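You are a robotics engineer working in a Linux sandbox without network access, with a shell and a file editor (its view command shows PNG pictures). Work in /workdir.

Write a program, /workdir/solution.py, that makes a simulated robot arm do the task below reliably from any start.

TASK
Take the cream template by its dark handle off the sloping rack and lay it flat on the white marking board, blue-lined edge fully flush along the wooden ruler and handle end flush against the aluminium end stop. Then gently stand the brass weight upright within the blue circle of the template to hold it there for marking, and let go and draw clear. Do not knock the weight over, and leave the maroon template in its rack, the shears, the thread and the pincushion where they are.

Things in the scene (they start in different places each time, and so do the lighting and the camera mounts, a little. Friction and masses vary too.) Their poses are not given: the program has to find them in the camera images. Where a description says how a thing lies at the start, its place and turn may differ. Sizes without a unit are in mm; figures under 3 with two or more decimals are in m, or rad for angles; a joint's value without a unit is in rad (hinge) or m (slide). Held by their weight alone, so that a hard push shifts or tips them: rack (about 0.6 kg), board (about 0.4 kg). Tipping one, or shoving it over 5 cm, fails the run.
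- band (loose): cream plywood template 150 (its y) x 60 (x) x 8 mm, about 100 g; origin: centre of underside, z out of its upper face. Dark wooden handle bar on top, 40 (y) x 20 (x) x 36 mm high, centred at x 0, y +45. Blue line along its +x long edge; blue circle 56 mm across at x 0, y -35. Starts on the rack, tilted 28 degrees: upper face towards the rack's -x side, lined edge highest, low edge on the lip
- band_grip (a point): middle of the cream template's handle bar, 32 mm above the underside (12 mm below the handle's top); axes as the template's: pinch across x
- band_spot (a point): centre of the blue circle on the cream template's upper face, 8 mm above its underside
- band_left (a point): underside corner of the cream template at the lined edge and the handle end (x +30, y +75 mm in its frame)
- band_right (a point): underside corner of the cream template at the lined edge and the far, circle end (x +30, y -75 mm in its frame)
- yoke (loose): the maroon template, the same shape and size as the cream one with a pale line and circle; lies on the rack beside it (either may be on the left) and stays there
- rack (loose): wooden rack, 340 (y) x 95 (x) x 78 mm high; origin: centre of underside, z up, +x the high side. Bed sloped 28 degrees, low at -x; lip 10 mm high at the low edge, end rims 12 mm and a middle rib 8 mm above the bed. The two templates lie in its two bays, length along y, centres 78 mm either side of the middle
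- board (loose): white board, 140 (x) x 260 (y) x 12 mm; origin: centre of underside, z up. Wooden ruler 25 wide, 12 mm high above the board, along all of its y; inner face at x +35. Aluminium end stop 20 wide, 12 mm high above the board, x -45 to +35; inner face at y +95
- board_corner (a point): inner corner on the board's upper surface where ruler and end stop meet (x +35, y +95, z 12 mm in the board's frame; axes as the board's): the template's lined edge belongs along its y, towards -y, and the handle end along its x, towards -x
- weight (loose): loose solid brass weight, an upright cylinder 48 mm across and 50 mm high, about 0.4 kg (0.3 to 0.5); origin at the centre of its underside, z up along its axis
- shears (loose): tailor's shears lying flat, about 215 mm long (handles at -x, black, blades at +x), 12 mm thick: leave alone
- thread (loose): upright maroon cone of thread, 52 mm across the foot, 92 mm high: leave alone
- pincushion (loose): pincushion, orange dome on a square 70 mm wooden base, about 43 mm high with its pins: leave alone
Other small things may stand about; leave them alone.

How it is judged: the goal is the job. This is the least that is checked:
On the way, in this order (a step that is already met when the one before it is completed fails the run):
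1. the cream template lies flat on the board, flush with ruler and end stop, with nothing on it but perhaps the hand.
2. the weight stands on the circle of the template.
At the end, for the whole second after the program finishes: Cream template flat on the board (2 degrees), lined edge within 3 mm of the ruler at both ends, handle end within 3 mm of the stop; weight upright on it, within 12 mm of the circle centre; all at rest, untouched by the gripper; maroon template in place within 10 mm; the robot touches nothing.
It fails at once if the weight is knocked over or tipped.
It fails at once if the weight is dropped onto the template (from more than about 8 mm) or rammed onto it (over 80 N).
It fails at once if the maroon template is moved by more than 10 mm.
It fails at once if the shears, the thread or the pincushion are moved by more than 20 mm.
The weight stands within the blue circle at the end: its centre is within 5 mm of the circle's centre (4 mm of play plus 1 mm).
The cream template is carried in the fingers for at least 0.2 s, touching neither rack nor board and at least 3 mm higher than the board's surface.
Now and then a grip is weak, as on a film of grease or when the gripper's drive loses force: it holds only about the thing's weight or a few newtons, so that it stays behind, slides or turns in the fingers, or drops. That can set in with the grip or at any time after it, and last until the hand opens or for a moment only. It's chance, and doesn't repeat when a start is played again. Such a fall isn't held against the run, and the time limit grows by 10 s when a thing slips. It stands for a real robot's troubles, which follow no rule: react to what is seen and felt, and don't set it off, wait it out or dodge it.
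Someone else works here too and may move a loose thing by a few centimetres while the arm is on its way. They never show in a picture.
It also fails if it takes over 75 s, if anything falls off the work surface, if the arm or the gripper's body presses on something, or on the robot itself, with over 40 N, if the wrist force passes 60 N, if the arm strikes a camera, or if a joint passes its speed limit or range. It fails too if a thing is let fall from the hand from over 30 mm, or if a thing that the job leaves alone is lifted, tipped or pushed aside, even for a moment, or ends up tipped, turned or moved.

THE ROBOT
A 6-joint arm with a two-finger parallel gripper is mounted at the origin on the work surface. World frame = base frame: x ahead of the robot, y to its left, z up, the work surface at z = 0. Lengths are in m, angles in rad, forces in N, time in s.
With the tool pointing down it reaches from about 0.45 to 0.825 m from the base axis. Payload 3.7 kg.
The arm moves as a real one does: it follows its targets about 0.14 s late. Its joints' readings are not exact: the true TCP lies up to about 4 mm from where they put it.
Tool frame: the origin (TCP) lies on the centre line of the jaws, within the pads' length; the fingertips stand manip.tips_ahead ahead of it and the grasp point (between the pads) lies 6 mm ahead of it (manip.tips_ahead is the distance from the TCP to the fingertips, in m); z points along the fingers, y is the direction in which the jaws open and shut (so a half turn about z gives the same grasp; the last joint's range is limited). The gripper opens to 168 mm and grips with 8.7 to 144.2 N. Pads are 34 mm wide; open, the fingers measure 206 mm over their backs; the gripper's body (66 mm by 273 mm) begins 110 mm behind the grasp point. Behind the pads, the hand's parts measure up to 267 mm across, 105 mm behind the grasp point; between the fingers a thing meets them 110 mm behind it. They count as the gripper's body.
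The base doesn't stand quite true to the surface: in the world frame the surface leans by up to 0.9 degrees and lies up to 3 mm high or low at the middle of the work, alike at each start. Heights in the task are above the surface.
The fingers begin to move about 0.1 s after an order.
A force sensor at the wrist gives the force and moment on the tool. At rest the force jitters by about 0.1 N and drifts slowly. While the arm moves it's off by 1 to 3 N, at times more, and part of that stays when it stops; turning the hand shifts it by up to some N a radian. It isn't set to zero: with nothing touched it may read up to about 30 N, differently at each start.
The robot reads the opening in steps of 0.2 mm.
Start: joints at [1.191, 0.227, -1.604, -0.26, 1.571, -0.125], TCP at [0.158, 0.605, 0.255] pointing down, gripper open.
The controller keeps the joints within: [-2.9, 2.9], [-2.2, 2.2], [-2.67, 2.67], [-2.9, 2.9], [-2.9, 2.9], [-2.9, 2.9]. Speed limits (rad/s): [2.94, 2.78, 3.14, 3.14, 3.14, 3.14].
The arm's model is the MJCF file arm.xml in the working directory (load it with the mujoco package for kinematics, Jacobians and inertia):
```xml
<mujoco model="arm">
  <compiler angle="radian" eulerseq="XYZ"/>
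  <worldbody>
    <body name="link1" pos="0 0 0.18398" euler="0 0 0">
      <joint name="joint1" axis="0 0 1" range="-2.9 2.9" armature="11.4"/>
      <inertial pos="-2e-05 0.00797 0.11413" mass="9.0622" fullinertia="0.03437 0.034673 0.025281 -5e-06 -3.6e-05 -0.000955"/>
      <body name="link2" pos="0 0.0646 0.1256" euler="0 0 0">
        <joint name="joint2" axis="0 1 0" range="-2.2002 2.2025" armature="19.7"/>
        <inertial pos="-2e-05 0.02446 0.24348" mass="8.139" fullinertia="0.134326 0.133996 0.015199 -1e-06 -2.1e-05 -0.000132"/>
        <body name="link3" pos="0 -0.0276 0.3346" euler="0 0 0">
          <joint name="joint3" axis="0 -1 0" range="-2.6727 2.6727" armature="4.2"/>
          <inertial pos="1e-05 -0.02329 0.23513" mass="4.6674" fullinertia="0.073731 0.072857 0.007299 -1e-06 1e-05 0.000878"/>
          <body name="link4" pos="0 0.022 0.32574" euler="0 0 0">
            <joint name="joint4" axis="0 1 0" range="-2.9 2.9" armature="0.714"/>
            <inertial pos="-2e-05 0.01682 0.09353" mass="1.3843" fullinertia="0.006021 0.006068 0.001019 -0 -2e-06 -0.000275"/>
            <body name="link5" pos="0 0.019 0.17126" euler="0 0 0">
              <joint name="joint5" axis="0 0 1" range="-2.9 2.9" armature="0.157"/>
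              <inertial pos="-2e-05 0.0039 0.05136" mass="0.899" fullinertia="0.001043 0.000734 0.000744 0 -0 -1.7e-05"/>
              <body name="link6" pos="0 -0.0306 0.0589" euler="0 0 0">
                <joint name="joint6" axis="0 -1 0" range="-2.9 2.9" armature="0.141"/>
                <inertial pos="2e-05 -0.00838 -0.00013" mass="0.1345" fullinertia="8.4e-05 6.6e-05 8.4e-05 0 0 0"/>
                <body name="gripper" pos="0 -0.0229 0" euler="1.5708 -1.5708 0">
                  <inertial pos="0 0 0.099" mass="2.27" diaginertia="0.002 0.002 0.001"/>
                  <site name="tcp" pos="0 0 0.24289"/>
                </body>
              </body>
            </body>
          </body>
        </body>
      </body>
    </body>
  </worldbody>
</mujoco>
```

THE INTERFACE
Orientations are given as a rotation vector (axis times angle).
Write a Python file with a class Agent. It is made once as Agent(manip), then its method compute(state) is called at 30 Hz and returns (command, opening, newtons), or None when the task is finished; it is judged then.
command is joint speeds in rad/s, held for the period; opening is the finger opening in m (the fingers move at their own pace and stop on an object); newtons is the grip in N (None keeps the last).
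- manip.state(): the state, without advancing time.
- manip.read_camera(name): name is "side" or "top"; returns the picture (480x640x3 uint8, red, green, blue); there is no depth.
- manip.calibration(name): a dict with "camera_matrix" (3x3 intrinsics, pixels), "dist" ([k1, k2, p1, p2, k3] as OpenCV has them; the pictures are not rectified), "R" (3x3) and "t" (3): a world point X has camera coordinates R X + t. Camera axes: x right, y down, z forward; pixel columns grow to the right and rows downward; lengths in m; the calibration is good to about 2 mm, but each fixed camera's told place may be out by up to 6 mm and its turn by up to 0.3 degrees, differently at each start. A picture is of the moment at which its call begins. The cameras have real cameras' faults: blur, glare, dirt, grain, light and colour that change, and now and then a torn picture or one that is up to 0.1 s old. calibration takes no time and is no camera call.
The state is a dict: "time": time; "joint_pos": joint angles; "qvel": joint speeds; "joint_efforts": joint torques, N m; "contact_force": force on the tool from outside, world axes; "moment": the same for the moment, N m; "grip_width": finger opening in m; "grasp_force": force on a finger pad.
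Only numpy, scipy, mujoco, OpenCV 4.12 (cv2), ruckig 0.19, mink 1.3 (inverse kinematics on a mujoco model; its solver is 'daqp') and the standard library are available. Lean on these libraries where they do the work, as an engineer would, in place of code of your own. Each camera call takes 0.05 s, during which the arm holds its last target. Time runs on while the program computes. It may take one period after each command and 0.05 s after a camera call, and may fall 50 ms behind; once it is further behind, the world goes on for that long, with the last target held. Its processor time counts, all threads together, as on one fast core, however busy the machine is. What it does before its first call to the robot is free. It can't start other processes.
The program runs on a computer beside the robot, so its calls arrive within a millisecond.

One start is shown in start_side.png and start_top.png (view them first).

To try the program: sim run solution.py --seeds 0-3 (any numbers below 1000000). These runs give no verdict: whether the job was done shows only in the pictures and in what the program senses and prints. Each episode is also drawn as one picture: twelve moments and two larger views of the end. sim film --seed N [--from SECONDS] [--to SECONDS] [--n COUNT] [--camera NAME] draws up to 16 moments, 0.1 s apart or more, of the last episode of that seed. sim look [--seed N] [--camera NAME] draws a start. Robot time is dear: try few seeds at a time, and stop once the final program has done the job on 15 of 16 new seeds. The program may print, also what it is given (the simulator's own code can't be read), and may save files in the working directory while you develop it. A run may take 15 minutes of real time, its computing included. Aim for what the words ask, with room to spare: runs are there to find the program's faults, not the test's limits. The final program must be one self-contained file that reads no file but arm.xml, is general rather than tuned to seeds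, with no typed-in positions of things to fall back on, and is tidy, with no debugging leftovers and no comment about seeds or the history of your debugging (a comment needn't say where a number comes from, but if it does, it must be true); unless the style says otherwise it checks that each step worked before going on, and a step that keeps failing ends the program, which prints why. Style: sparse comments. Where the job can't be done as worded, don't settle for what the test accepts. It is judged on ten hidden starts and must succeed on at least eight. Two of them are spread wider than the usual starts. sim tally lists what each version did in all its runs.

View /workdir/start_side.png

View /workdir/start_top.png

```bash
cd /workdir; ls -la; cat arm.xml | head -5; sim --help; sim run --help; sim look --help; sim film --help; nproc; python -V
```

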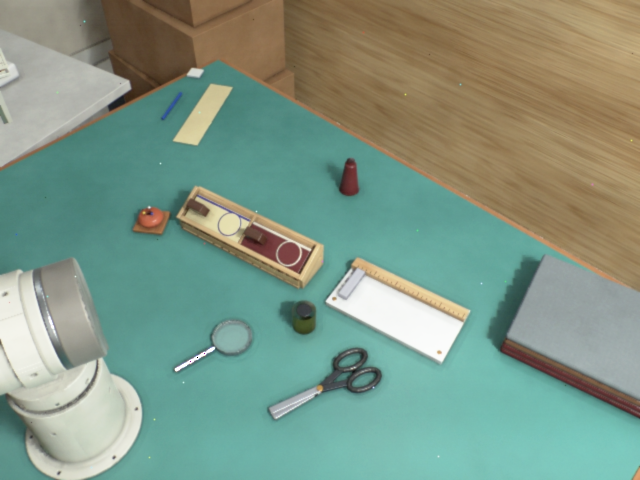

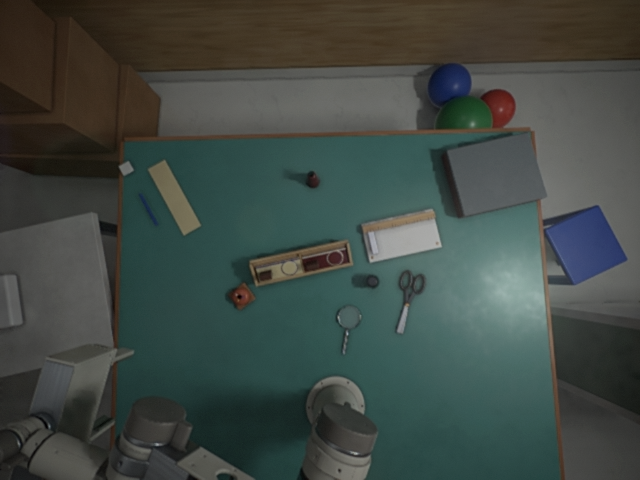

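```text
total 688
drwxr-xr-x  3 agent agent   4096 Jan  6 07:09 .
drwxr-xr-x 23 root  root    4096 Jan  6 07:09 ..
-rw-r--r--  1 agent agent   2089 Jan  1  1970 arm.xml
drwxr-xr-x  2 agent agent   4096 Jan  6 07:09 pics
-rw-r--r--  1 agent agent 357027 Jan  1  1970 start_side.png
-rw-r--r--  1 agent agent 325079 Jan  1  1970 start_top.png
<mujoco model="arm">
  <compiler angle="radian" eulerseq="XYZ"/>
  <worldbody>
    <body name="link1" pos="0 0 0.18398" euler="0 0 0">
      <joint name="joint1" axis="0 0 1" range="-2.9 2.9" armature="11.4"/>
usage: sim [-h] {run,look,film,tally} ...

positional arguments:
  {run,look,film,tally}

options:
  -h, --help            show this help message and exit
usage: sim run [-h] [--seeds SEEDS] [--film] program

positional arguments:
  program

options:
  -h, --help     show this help message and exit
  --seeds SEEDS
  --film
usage: sim look [-h] [--seed SEED] [--camera CAMERA]

options:
  -h, --help       show this help message and exit
  --seed SEED
  --camera CAMERA
usage: sim film [-h] [--seed SEED] [--from START] [--to STOP] [--n N]
                [--camera CAMERA]

options:
  -h, --help       show this help message and exit
  --seed SEED
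  --from START
  --to STOP
  --n N
  --camera CAMERA
4
Python 3.13.15
```

```bash
cd /workdir; mkdir -p data; for s in 0 1 2; do sim look --seed $s; done; sim look --seed 0 --camera top; ls -la pics; sim tally
cat > probe.py <<'E'
import numpy as np, cv2, pickle, time, os
class Agent:
    def __init__(s, m):
        s.m=m
        print(m.tips_ahead, [a for a in dir(m) if not a.startswith('_')])
        print(m.state())
        d={'cal':{n:m.calibration(n) for n in('side','top')},'img':{n:[] for n in('side','top')}}
        print(d['cal'])
        for i in range(4):
            for n in('side','top'): d['img'][n].append(m.read_camera(n))
        print(m.state()['time'], os.getcwd())
        k=len([f for f in os.listdir('data') if f.startswith('s')])
        pickle.dump(d,open('data/s%d_%d.pkl'%(k,os.getpid()),'wb'))
    def compute(s, st): return None
E
time sim run probe.py --seeds 0; ls data pics
```

```text
picture: /workdir/pics/look_1.png
picture: /workdir/pics/look_2.png
picture: /workdir/pics/look_3.png
picture: /workdir/pics/look_4.png
total 1180
drwxr-xr-x 2 agent agent   4096 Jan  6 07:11 .
drwxr-xr-x 4 agent agent   4096 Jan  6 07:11 ..
-rw-r--r-- 1 agent agent 290778 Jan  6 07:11 look_1.png
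-rw-r--r-- 1 agent agent 296981 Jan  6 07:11 look_2.png
-rw-r--r-- 1 agent agent 283295 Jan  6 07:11 look_3.png
-rw-r--r-- 1 agent agent 320415 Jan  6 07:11 look_4.png
no runs yet
seed 0: ran (1.7 s)
  peaks (forces smoothed over 0.04 s; joint_speed as a share of its limit): {'wrist_N': 0.03, 'joint_speed': 0.0}
  printed:
    0.017 ['PlanningError', 'calibration', 'read_camera', 'state', 'tips_ahead']
    {'time': 0.0, 'joint_pos': array([ 1.19089492,  0.22662235, -1.60495513, -0.25953058,  1.5707998 ,
           -0.12510422]), 'qvel': array([ 3.63696076e-04, -5.36661755e-04, -1.22067216e-03, -1.08537998e-03,
           -9.56643664e-04, -8.64909556e-05]), 'joint_efforts': array([ 2.66119010e-01, -4.99168054e+01,  3.35838060e+01, -8.77348860e+00,
            2.74279707e-04,  3.95108830e-03]), 'contact_force': array([  3.29617788,   6.16470478, -10.31500071]), 'moment': array([ 0.16220383, -0.19785313, -0.06564098]), 'grasp_force': 0.0, 'grip_width': 0.16799999999999998}
    {'side': {'camera_matrix': array([[606.        ,   0.        , 311.15333333],
           [  0.        , 605.32      , 223.03333333],
           [  0.        ,   0.        ,   1.        ]]), 'dist': array([0., 0., 0., 0., 0.]), 'R': array([[ 0.68741136, -0.72618127,  0.01124188],
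           [-0.51961792, -0.50257271, -0.69095433],
           [ 0.50740796,  0.46912838, -0.72281099]]), 't': array([-0.3959516 ,  0.342781  ,  1.06865532])}, 'top': {'camera_matrix': array([[348.12,   0.  , 328.36],
           [  0.  , 348.12, 240.66],
           [  0.  ,   0.  ,   1.  ]]), 'dist': array([0., 0., 0., 0., 0.]), 'R': array([[-0.00735035, -0.99996025,  0.00504637],
           [-0.99147716,  0.00663137, -0.13011172],
           [ 0.13007309, -0.00595973, -0.9914865 ]]), 't': array([-0.00259994,  0.5737661 ,  1.14150768])}}
    0.4 /workdir
1 run
data:
s0_1122.pkl

pics:
look_1.png
look_2.png
look_3.png
look_4.png

real	0m17.540s
user	0m0.070s
sys	0m0.012s
```

```bash
cd /workdir; time sim run probe.py --seeds 1-11 | grep -v '^ ' ; ls -tr data; cat > mont.py <<'E'
import pickle,glob,cv2,numpy as np,os
fs=sorted(glob.glob('data/s*.pkl'),key=os.path.getmtime)
D=[pickle.load(open(f,'rb')) for f in fs]
for n in('side','top'):
    ims=[d['img'][n][0][:,:,::-1] for d in D]
    cv2.imwrite(f'm_{n}.png',np.vstack([np.hstack(ims[i:i+3]) for i in range(0,12,3)]))
for d in D:
    print([(-c['R'].T@c['t']).round(3) for c in d['cal'].values()], [c['dist'] for c in d['cal'].values()])
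E
python mont.py
```

View /workdir/m_side.png

View /workdir/m_top.png

```text
seed 1: ran (1.7 s)
seed 2: ran (1.7 s)
seed 3: ran (1.7 s)
seed 4: ran (1.7 s)
seed 5: ran (1.7 s)
seed 6: ran (1.7 s)
seed 7: ran (1.7 s)
seed 8: ran (1.7 s)
seed 9: ran (1.7 s)
seed 10: ran (1.7 s)
seed 11: ran (1.7 s)
11 run
s0_1122.pkl
s1_1533.pkl
s2_1538.pkl
s3_1537.pkl
s4_1534.pkl
s6_3088.pkl
s5_3085.pkl
s7_3091.pkl
s8_3094.pkl
s9_4568.pkl
s10_4562.pkl
s11_4643.pkl
[array([-0.092, -0.617,  1.014]), array([0.42 , 0.   , 1.206])] [array([0., 0., 0., 0., 0.]), array([0., 0., 0., 0., 0.])]
[array([-0.096, -0.598,  1.05 ]), array([0.414, 0.028, 1.233])] [array([0., 0., 0., 0., 0.]), array([0., 0., 0., 0., 0.])]
[array([-0.092, -0.602,  1.028]), array([0.403, 0.011, 1.227])] [array([0., 0., 0., 0., 0.]), array([0., 0., 0., 0., 0.])]
[array([-0.077, -0.629,  1.043]), array([ 0.404, -0.002,  1.231])] [array([0., 0., 0., 0., 0.]), array([0., 0., 0., 0., 0.])]
[array([-0.112, -0.593,  1.014]), array([0.427, 0.011, 1.234])] [array([0., 0., 0., 0., 0.]), array([0., 0., 0., 0., 0.])]
[array([-0.092, -0.616,  1.027]), array([ 0.44 , -0.003,  1.221])] [array([0., 0., 0., 0., 0.]), array([0., 0., 0., 0., 0.])]
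[array([-0.109, -0.606,  1.033]), array([0.413, 0.023, 1.218])] [array([0., 0., 0., 0., 0.]), array([0., 0., 0., 0., 0.])]
[array([-0.11 , -0.621,  1.034]), array([0.4  , 0.002, 1.211])] [array([0., 0., 0., 0., 0.]), array([0., 0., 0., 0., 0.])]
[array([-0.078, -0.615,  1.052]), array([0.435, 0.019, 1.223])] [array([0., 0., 0., 0., 0.]), array([0., 0., 0., 0., 0.])]
[array([-0.075, -0.598,  1.053]), array([4.400e-01, 1.000e-03, 1.238e+00])] [array([0., 0., 0., 0., 0.]), array([0., 0., 0., 0., 0.])]
[array([-0.079, -0.6  ,  1.036]), array([0.413, 0.01 , 1.232])] [array([0., 0., 0., 0., 0.]), array([0., 0., 0., 0., 0.])]
[array([-0.085, -0.619,  1.056]), array([0.41 , 0.003, 1.238])] [array([0., 0., 0., 0., 0.]), array([0., 0., 0., 0., 0.])]

real	1m8.191s
user	0m0.120s
sys	0m0.059s
```

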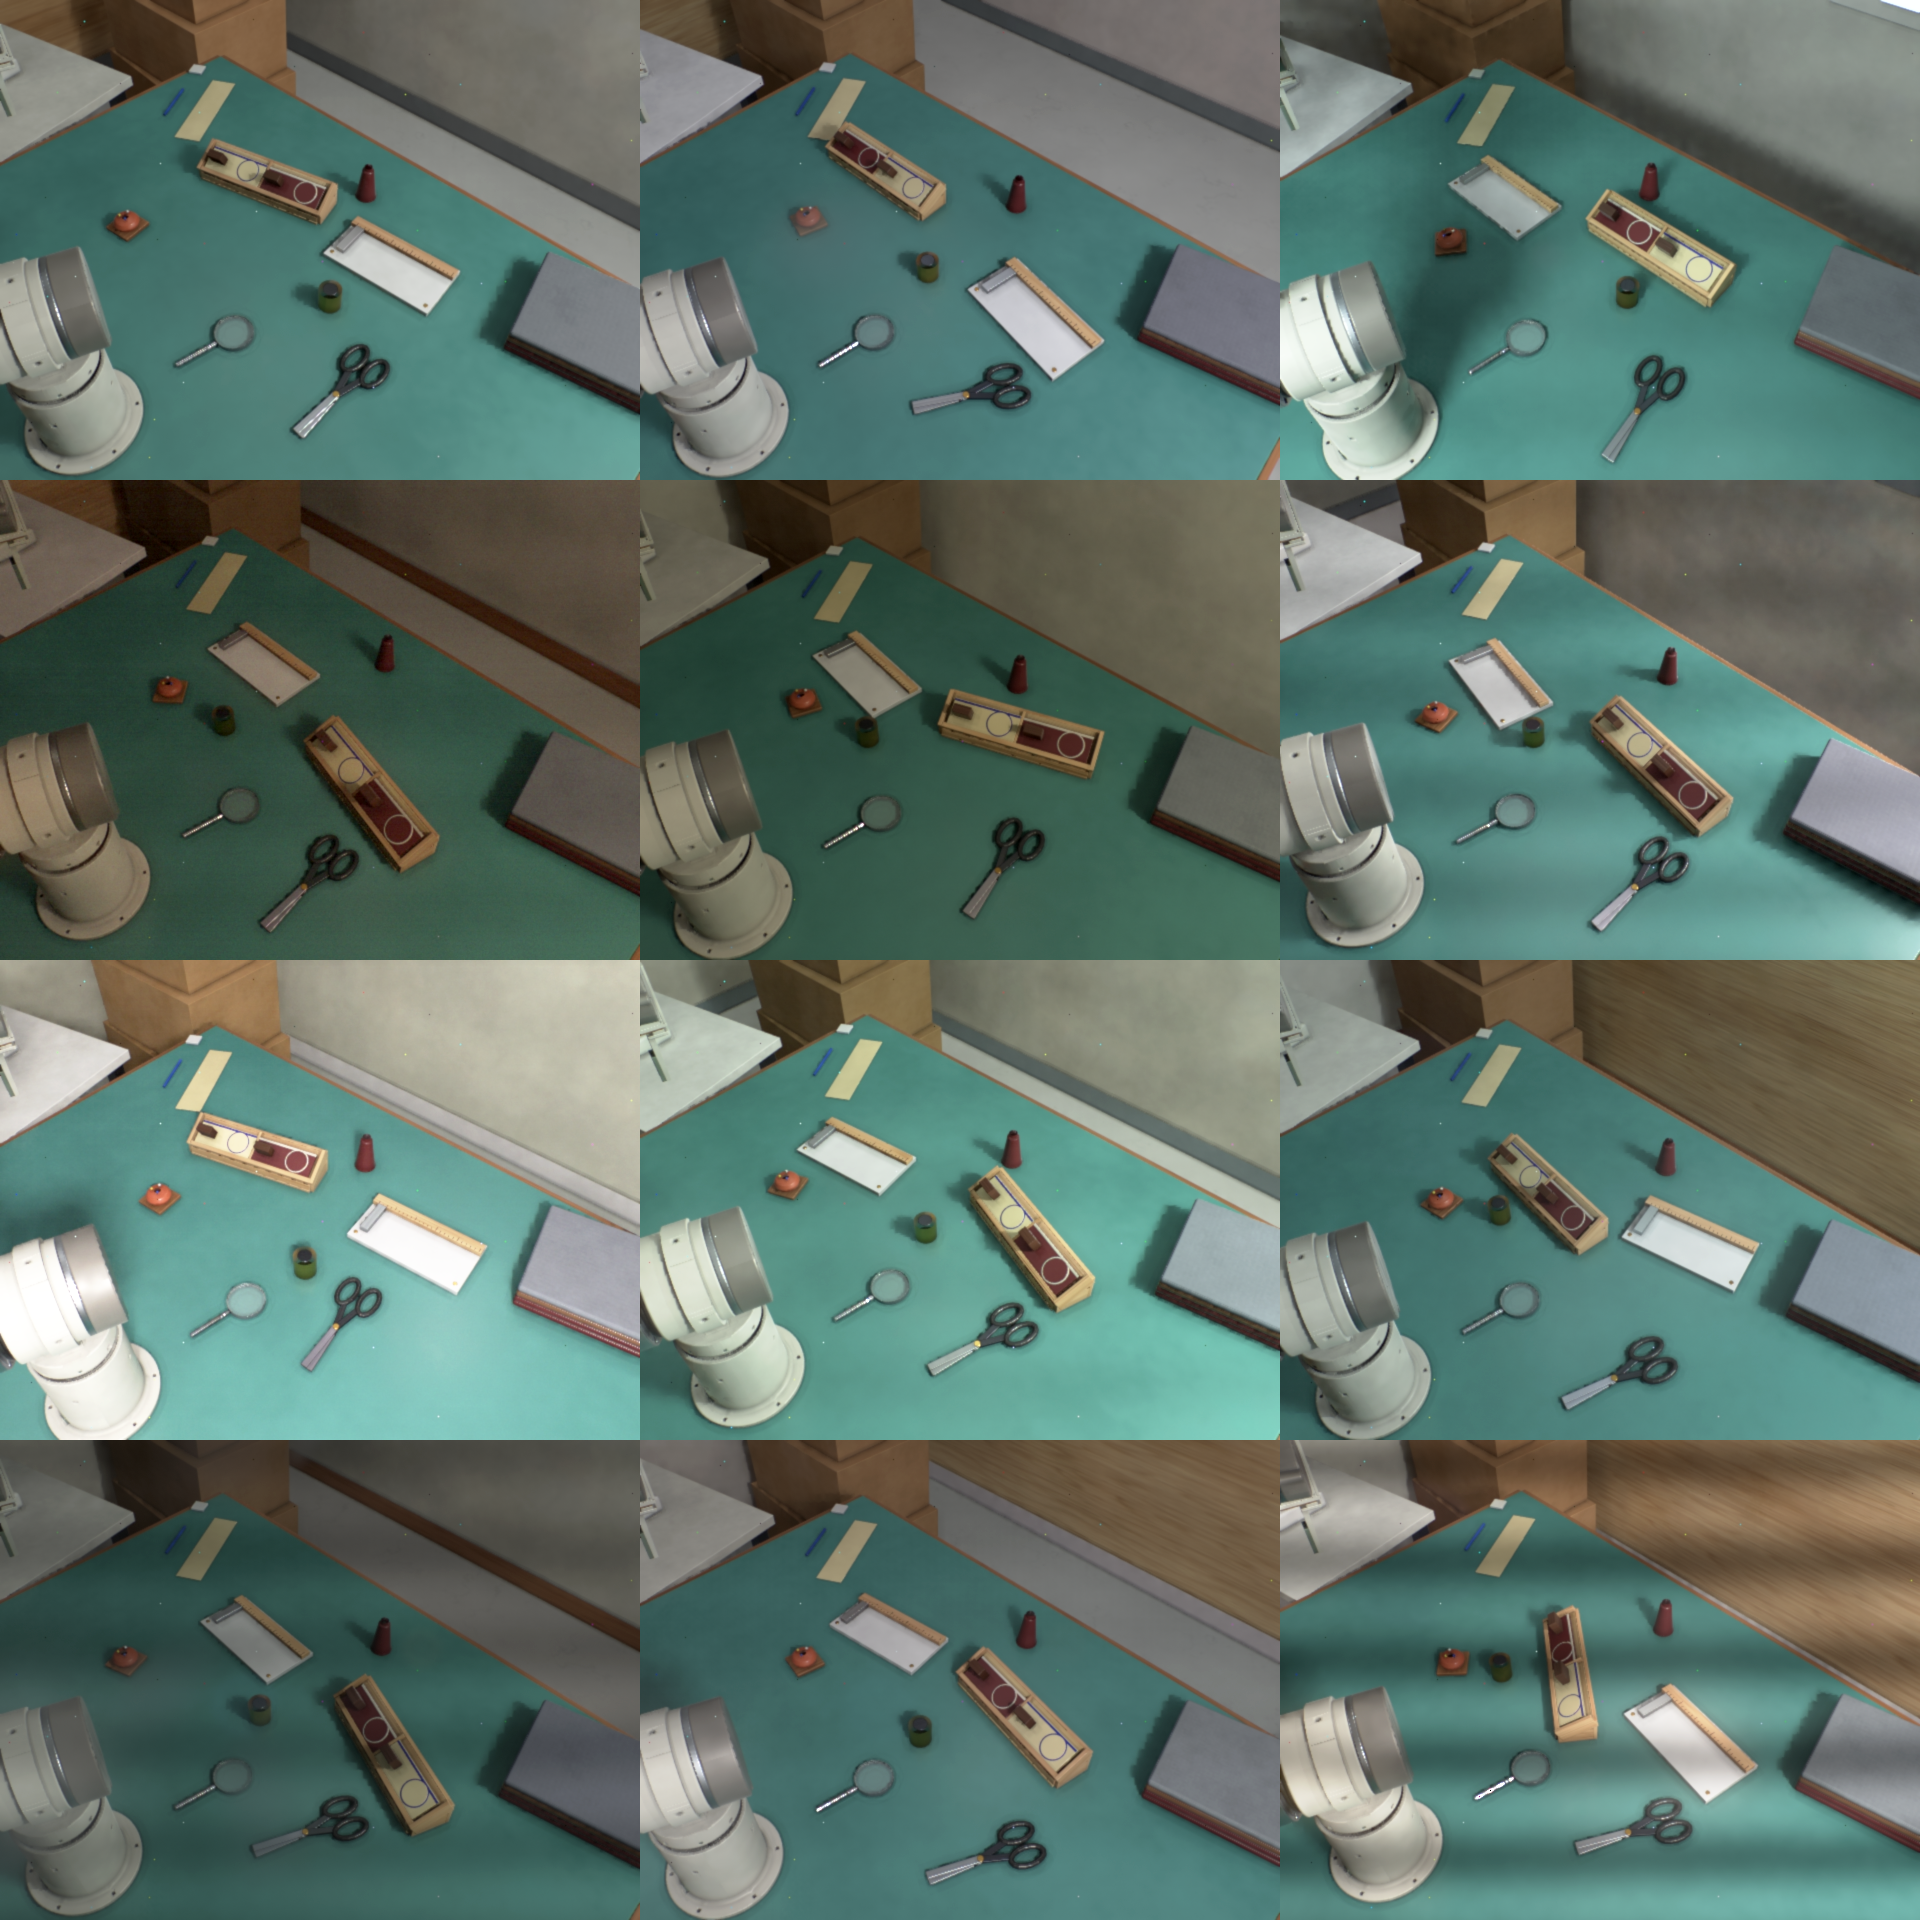

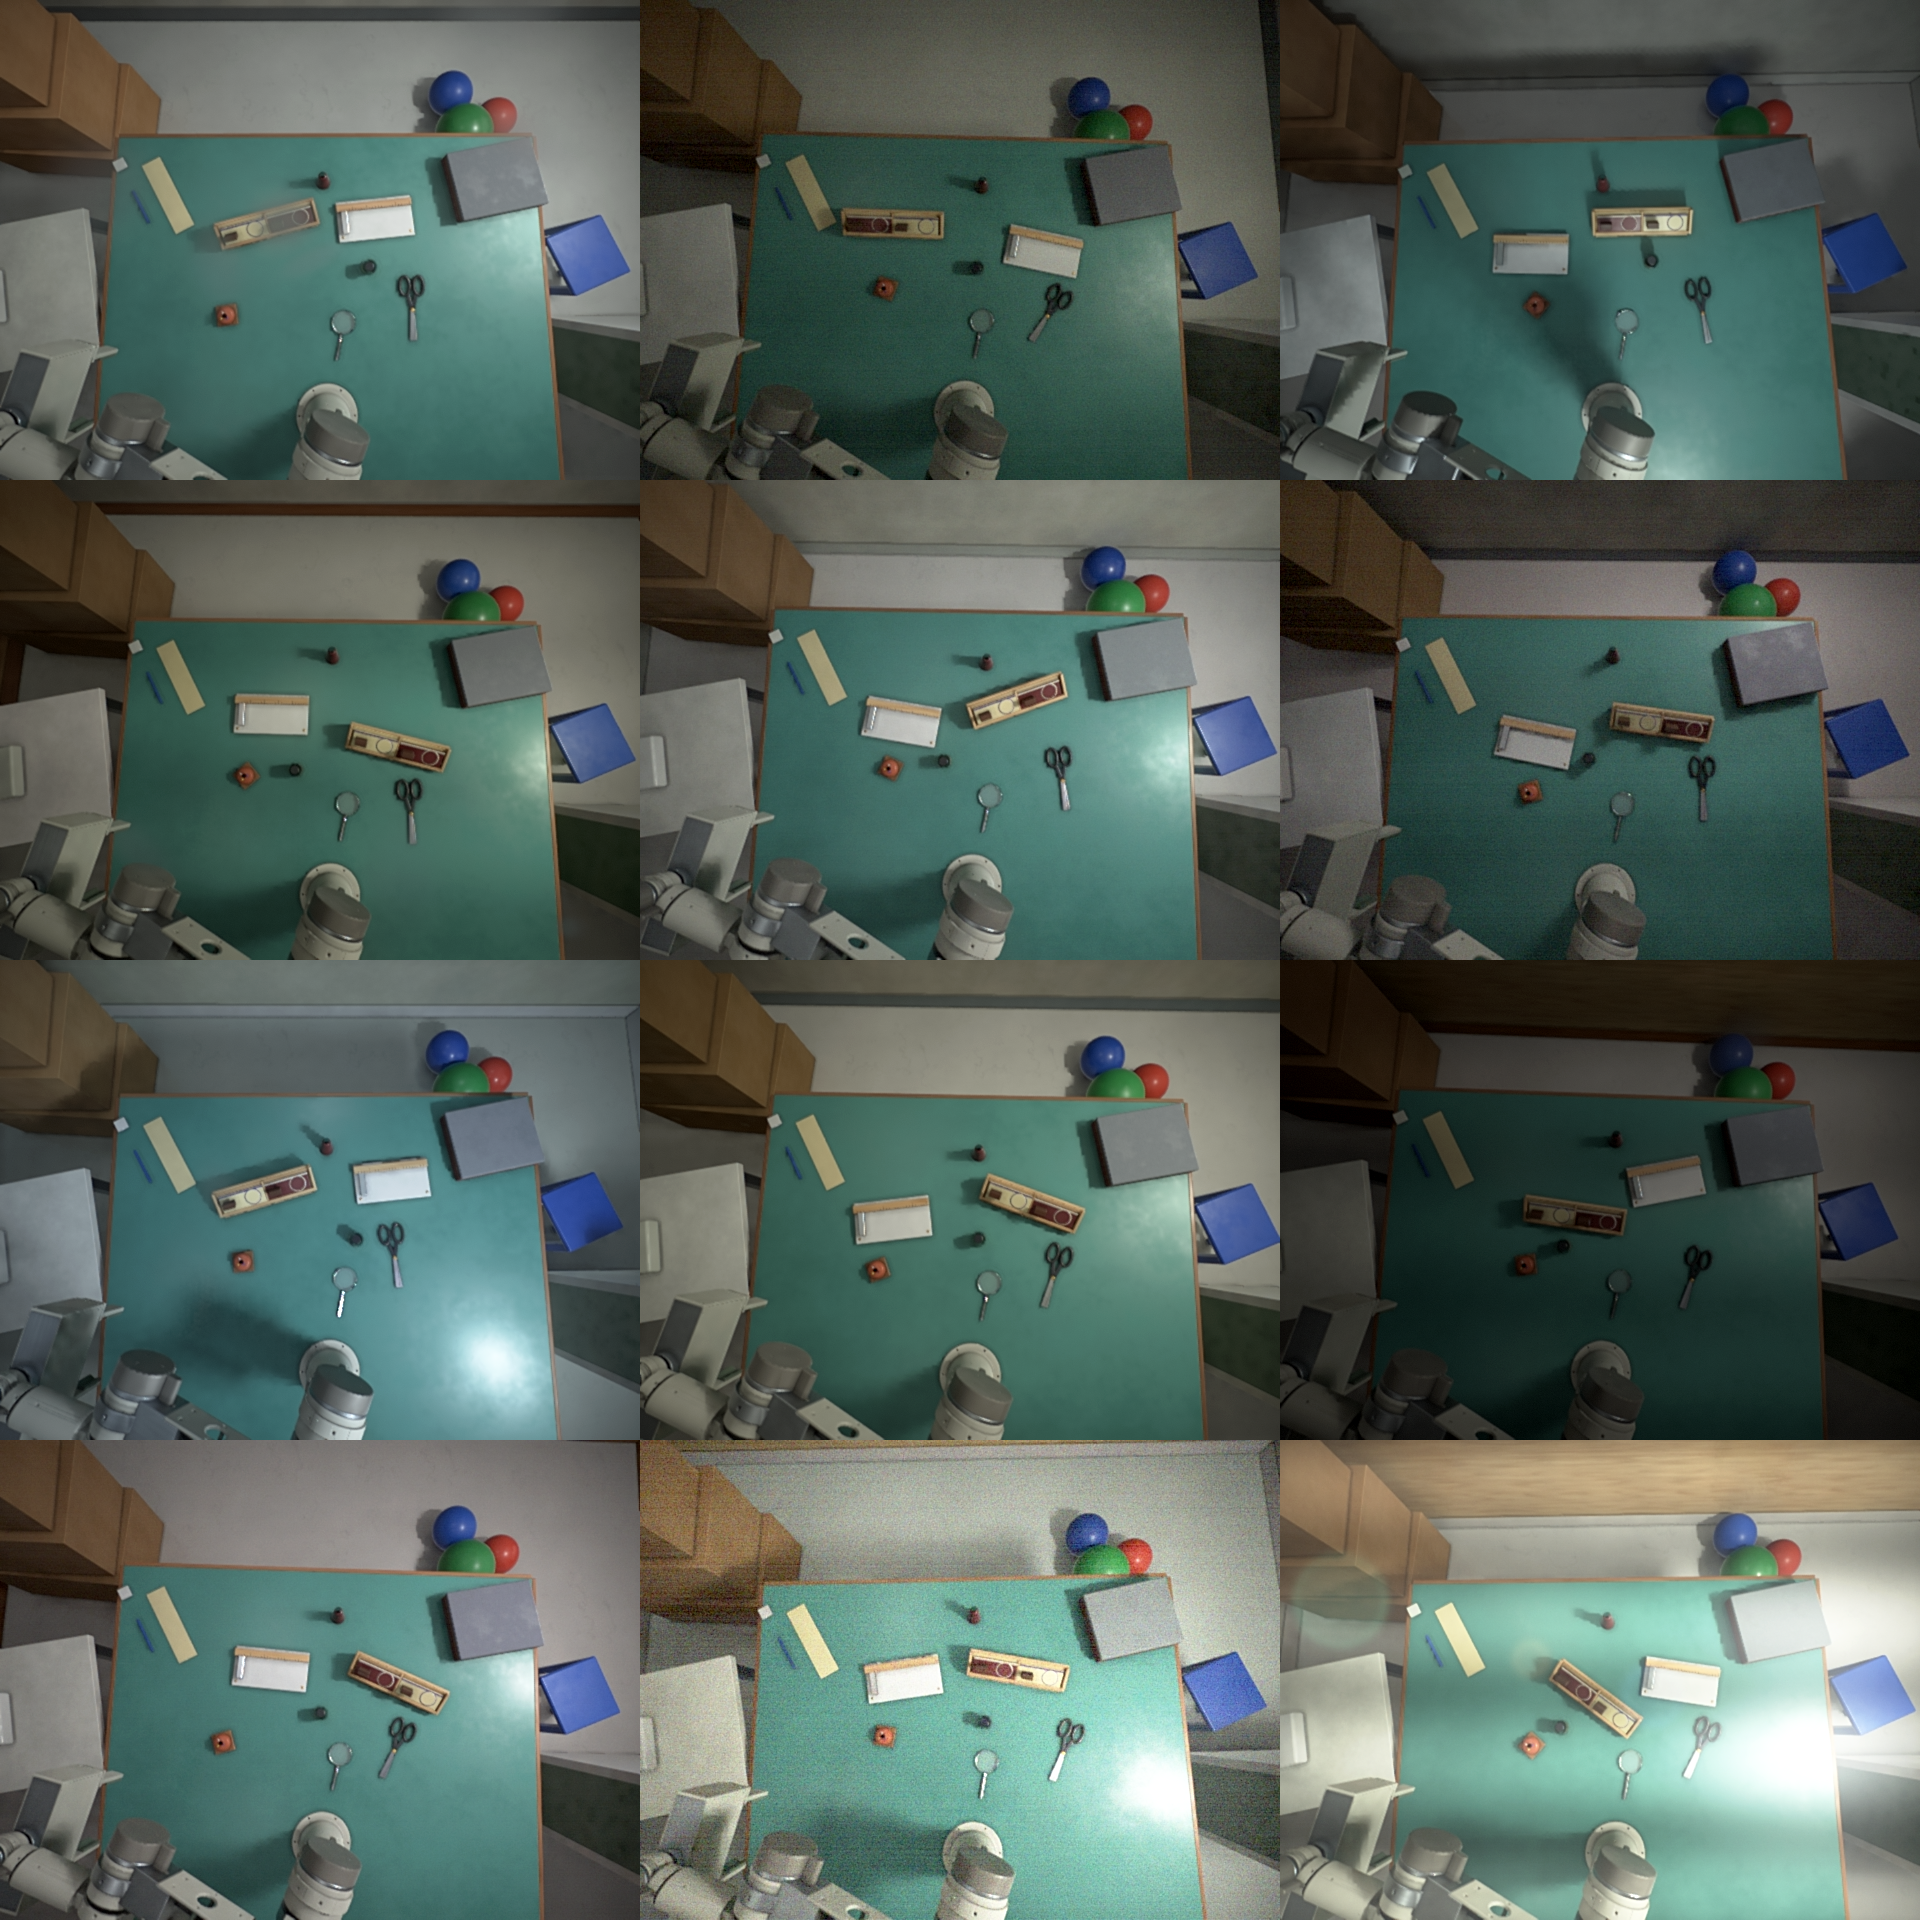

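```bash
cd /workdir; cat > z.py <<'E'
import pickle,glob,cv2,numpy as np,os
fs=sorted(glob.glob('data/s*.pkl'),key=os.path.getmtime)
D=[pickle.load(open(f,'rb')) for f in fs]
def z(i,n,x0,y0,w,h,k):
    im=np.mean(D[i]['img'][n],0).astype(np.uint8)[y0:y0+h,x0:x0+w,::-1]
    return cv2.resize(im,None,fx=k,fy=k,interpolation=cv2.INTER_CUBIC)
cv2.imwrite('z1.png',np.vstack([z(7,'side',140,140,330,220,5),z(7,'top',190,190,275,130,6)]))
cv2.imwrite('z2.png',np.vstack([z(6,'side',170,130,330,220,5),z(4,'top',190,170,275,130,6)]))
E
python z.py
```

View /workdir/z1.png

View /workdir/z2.png

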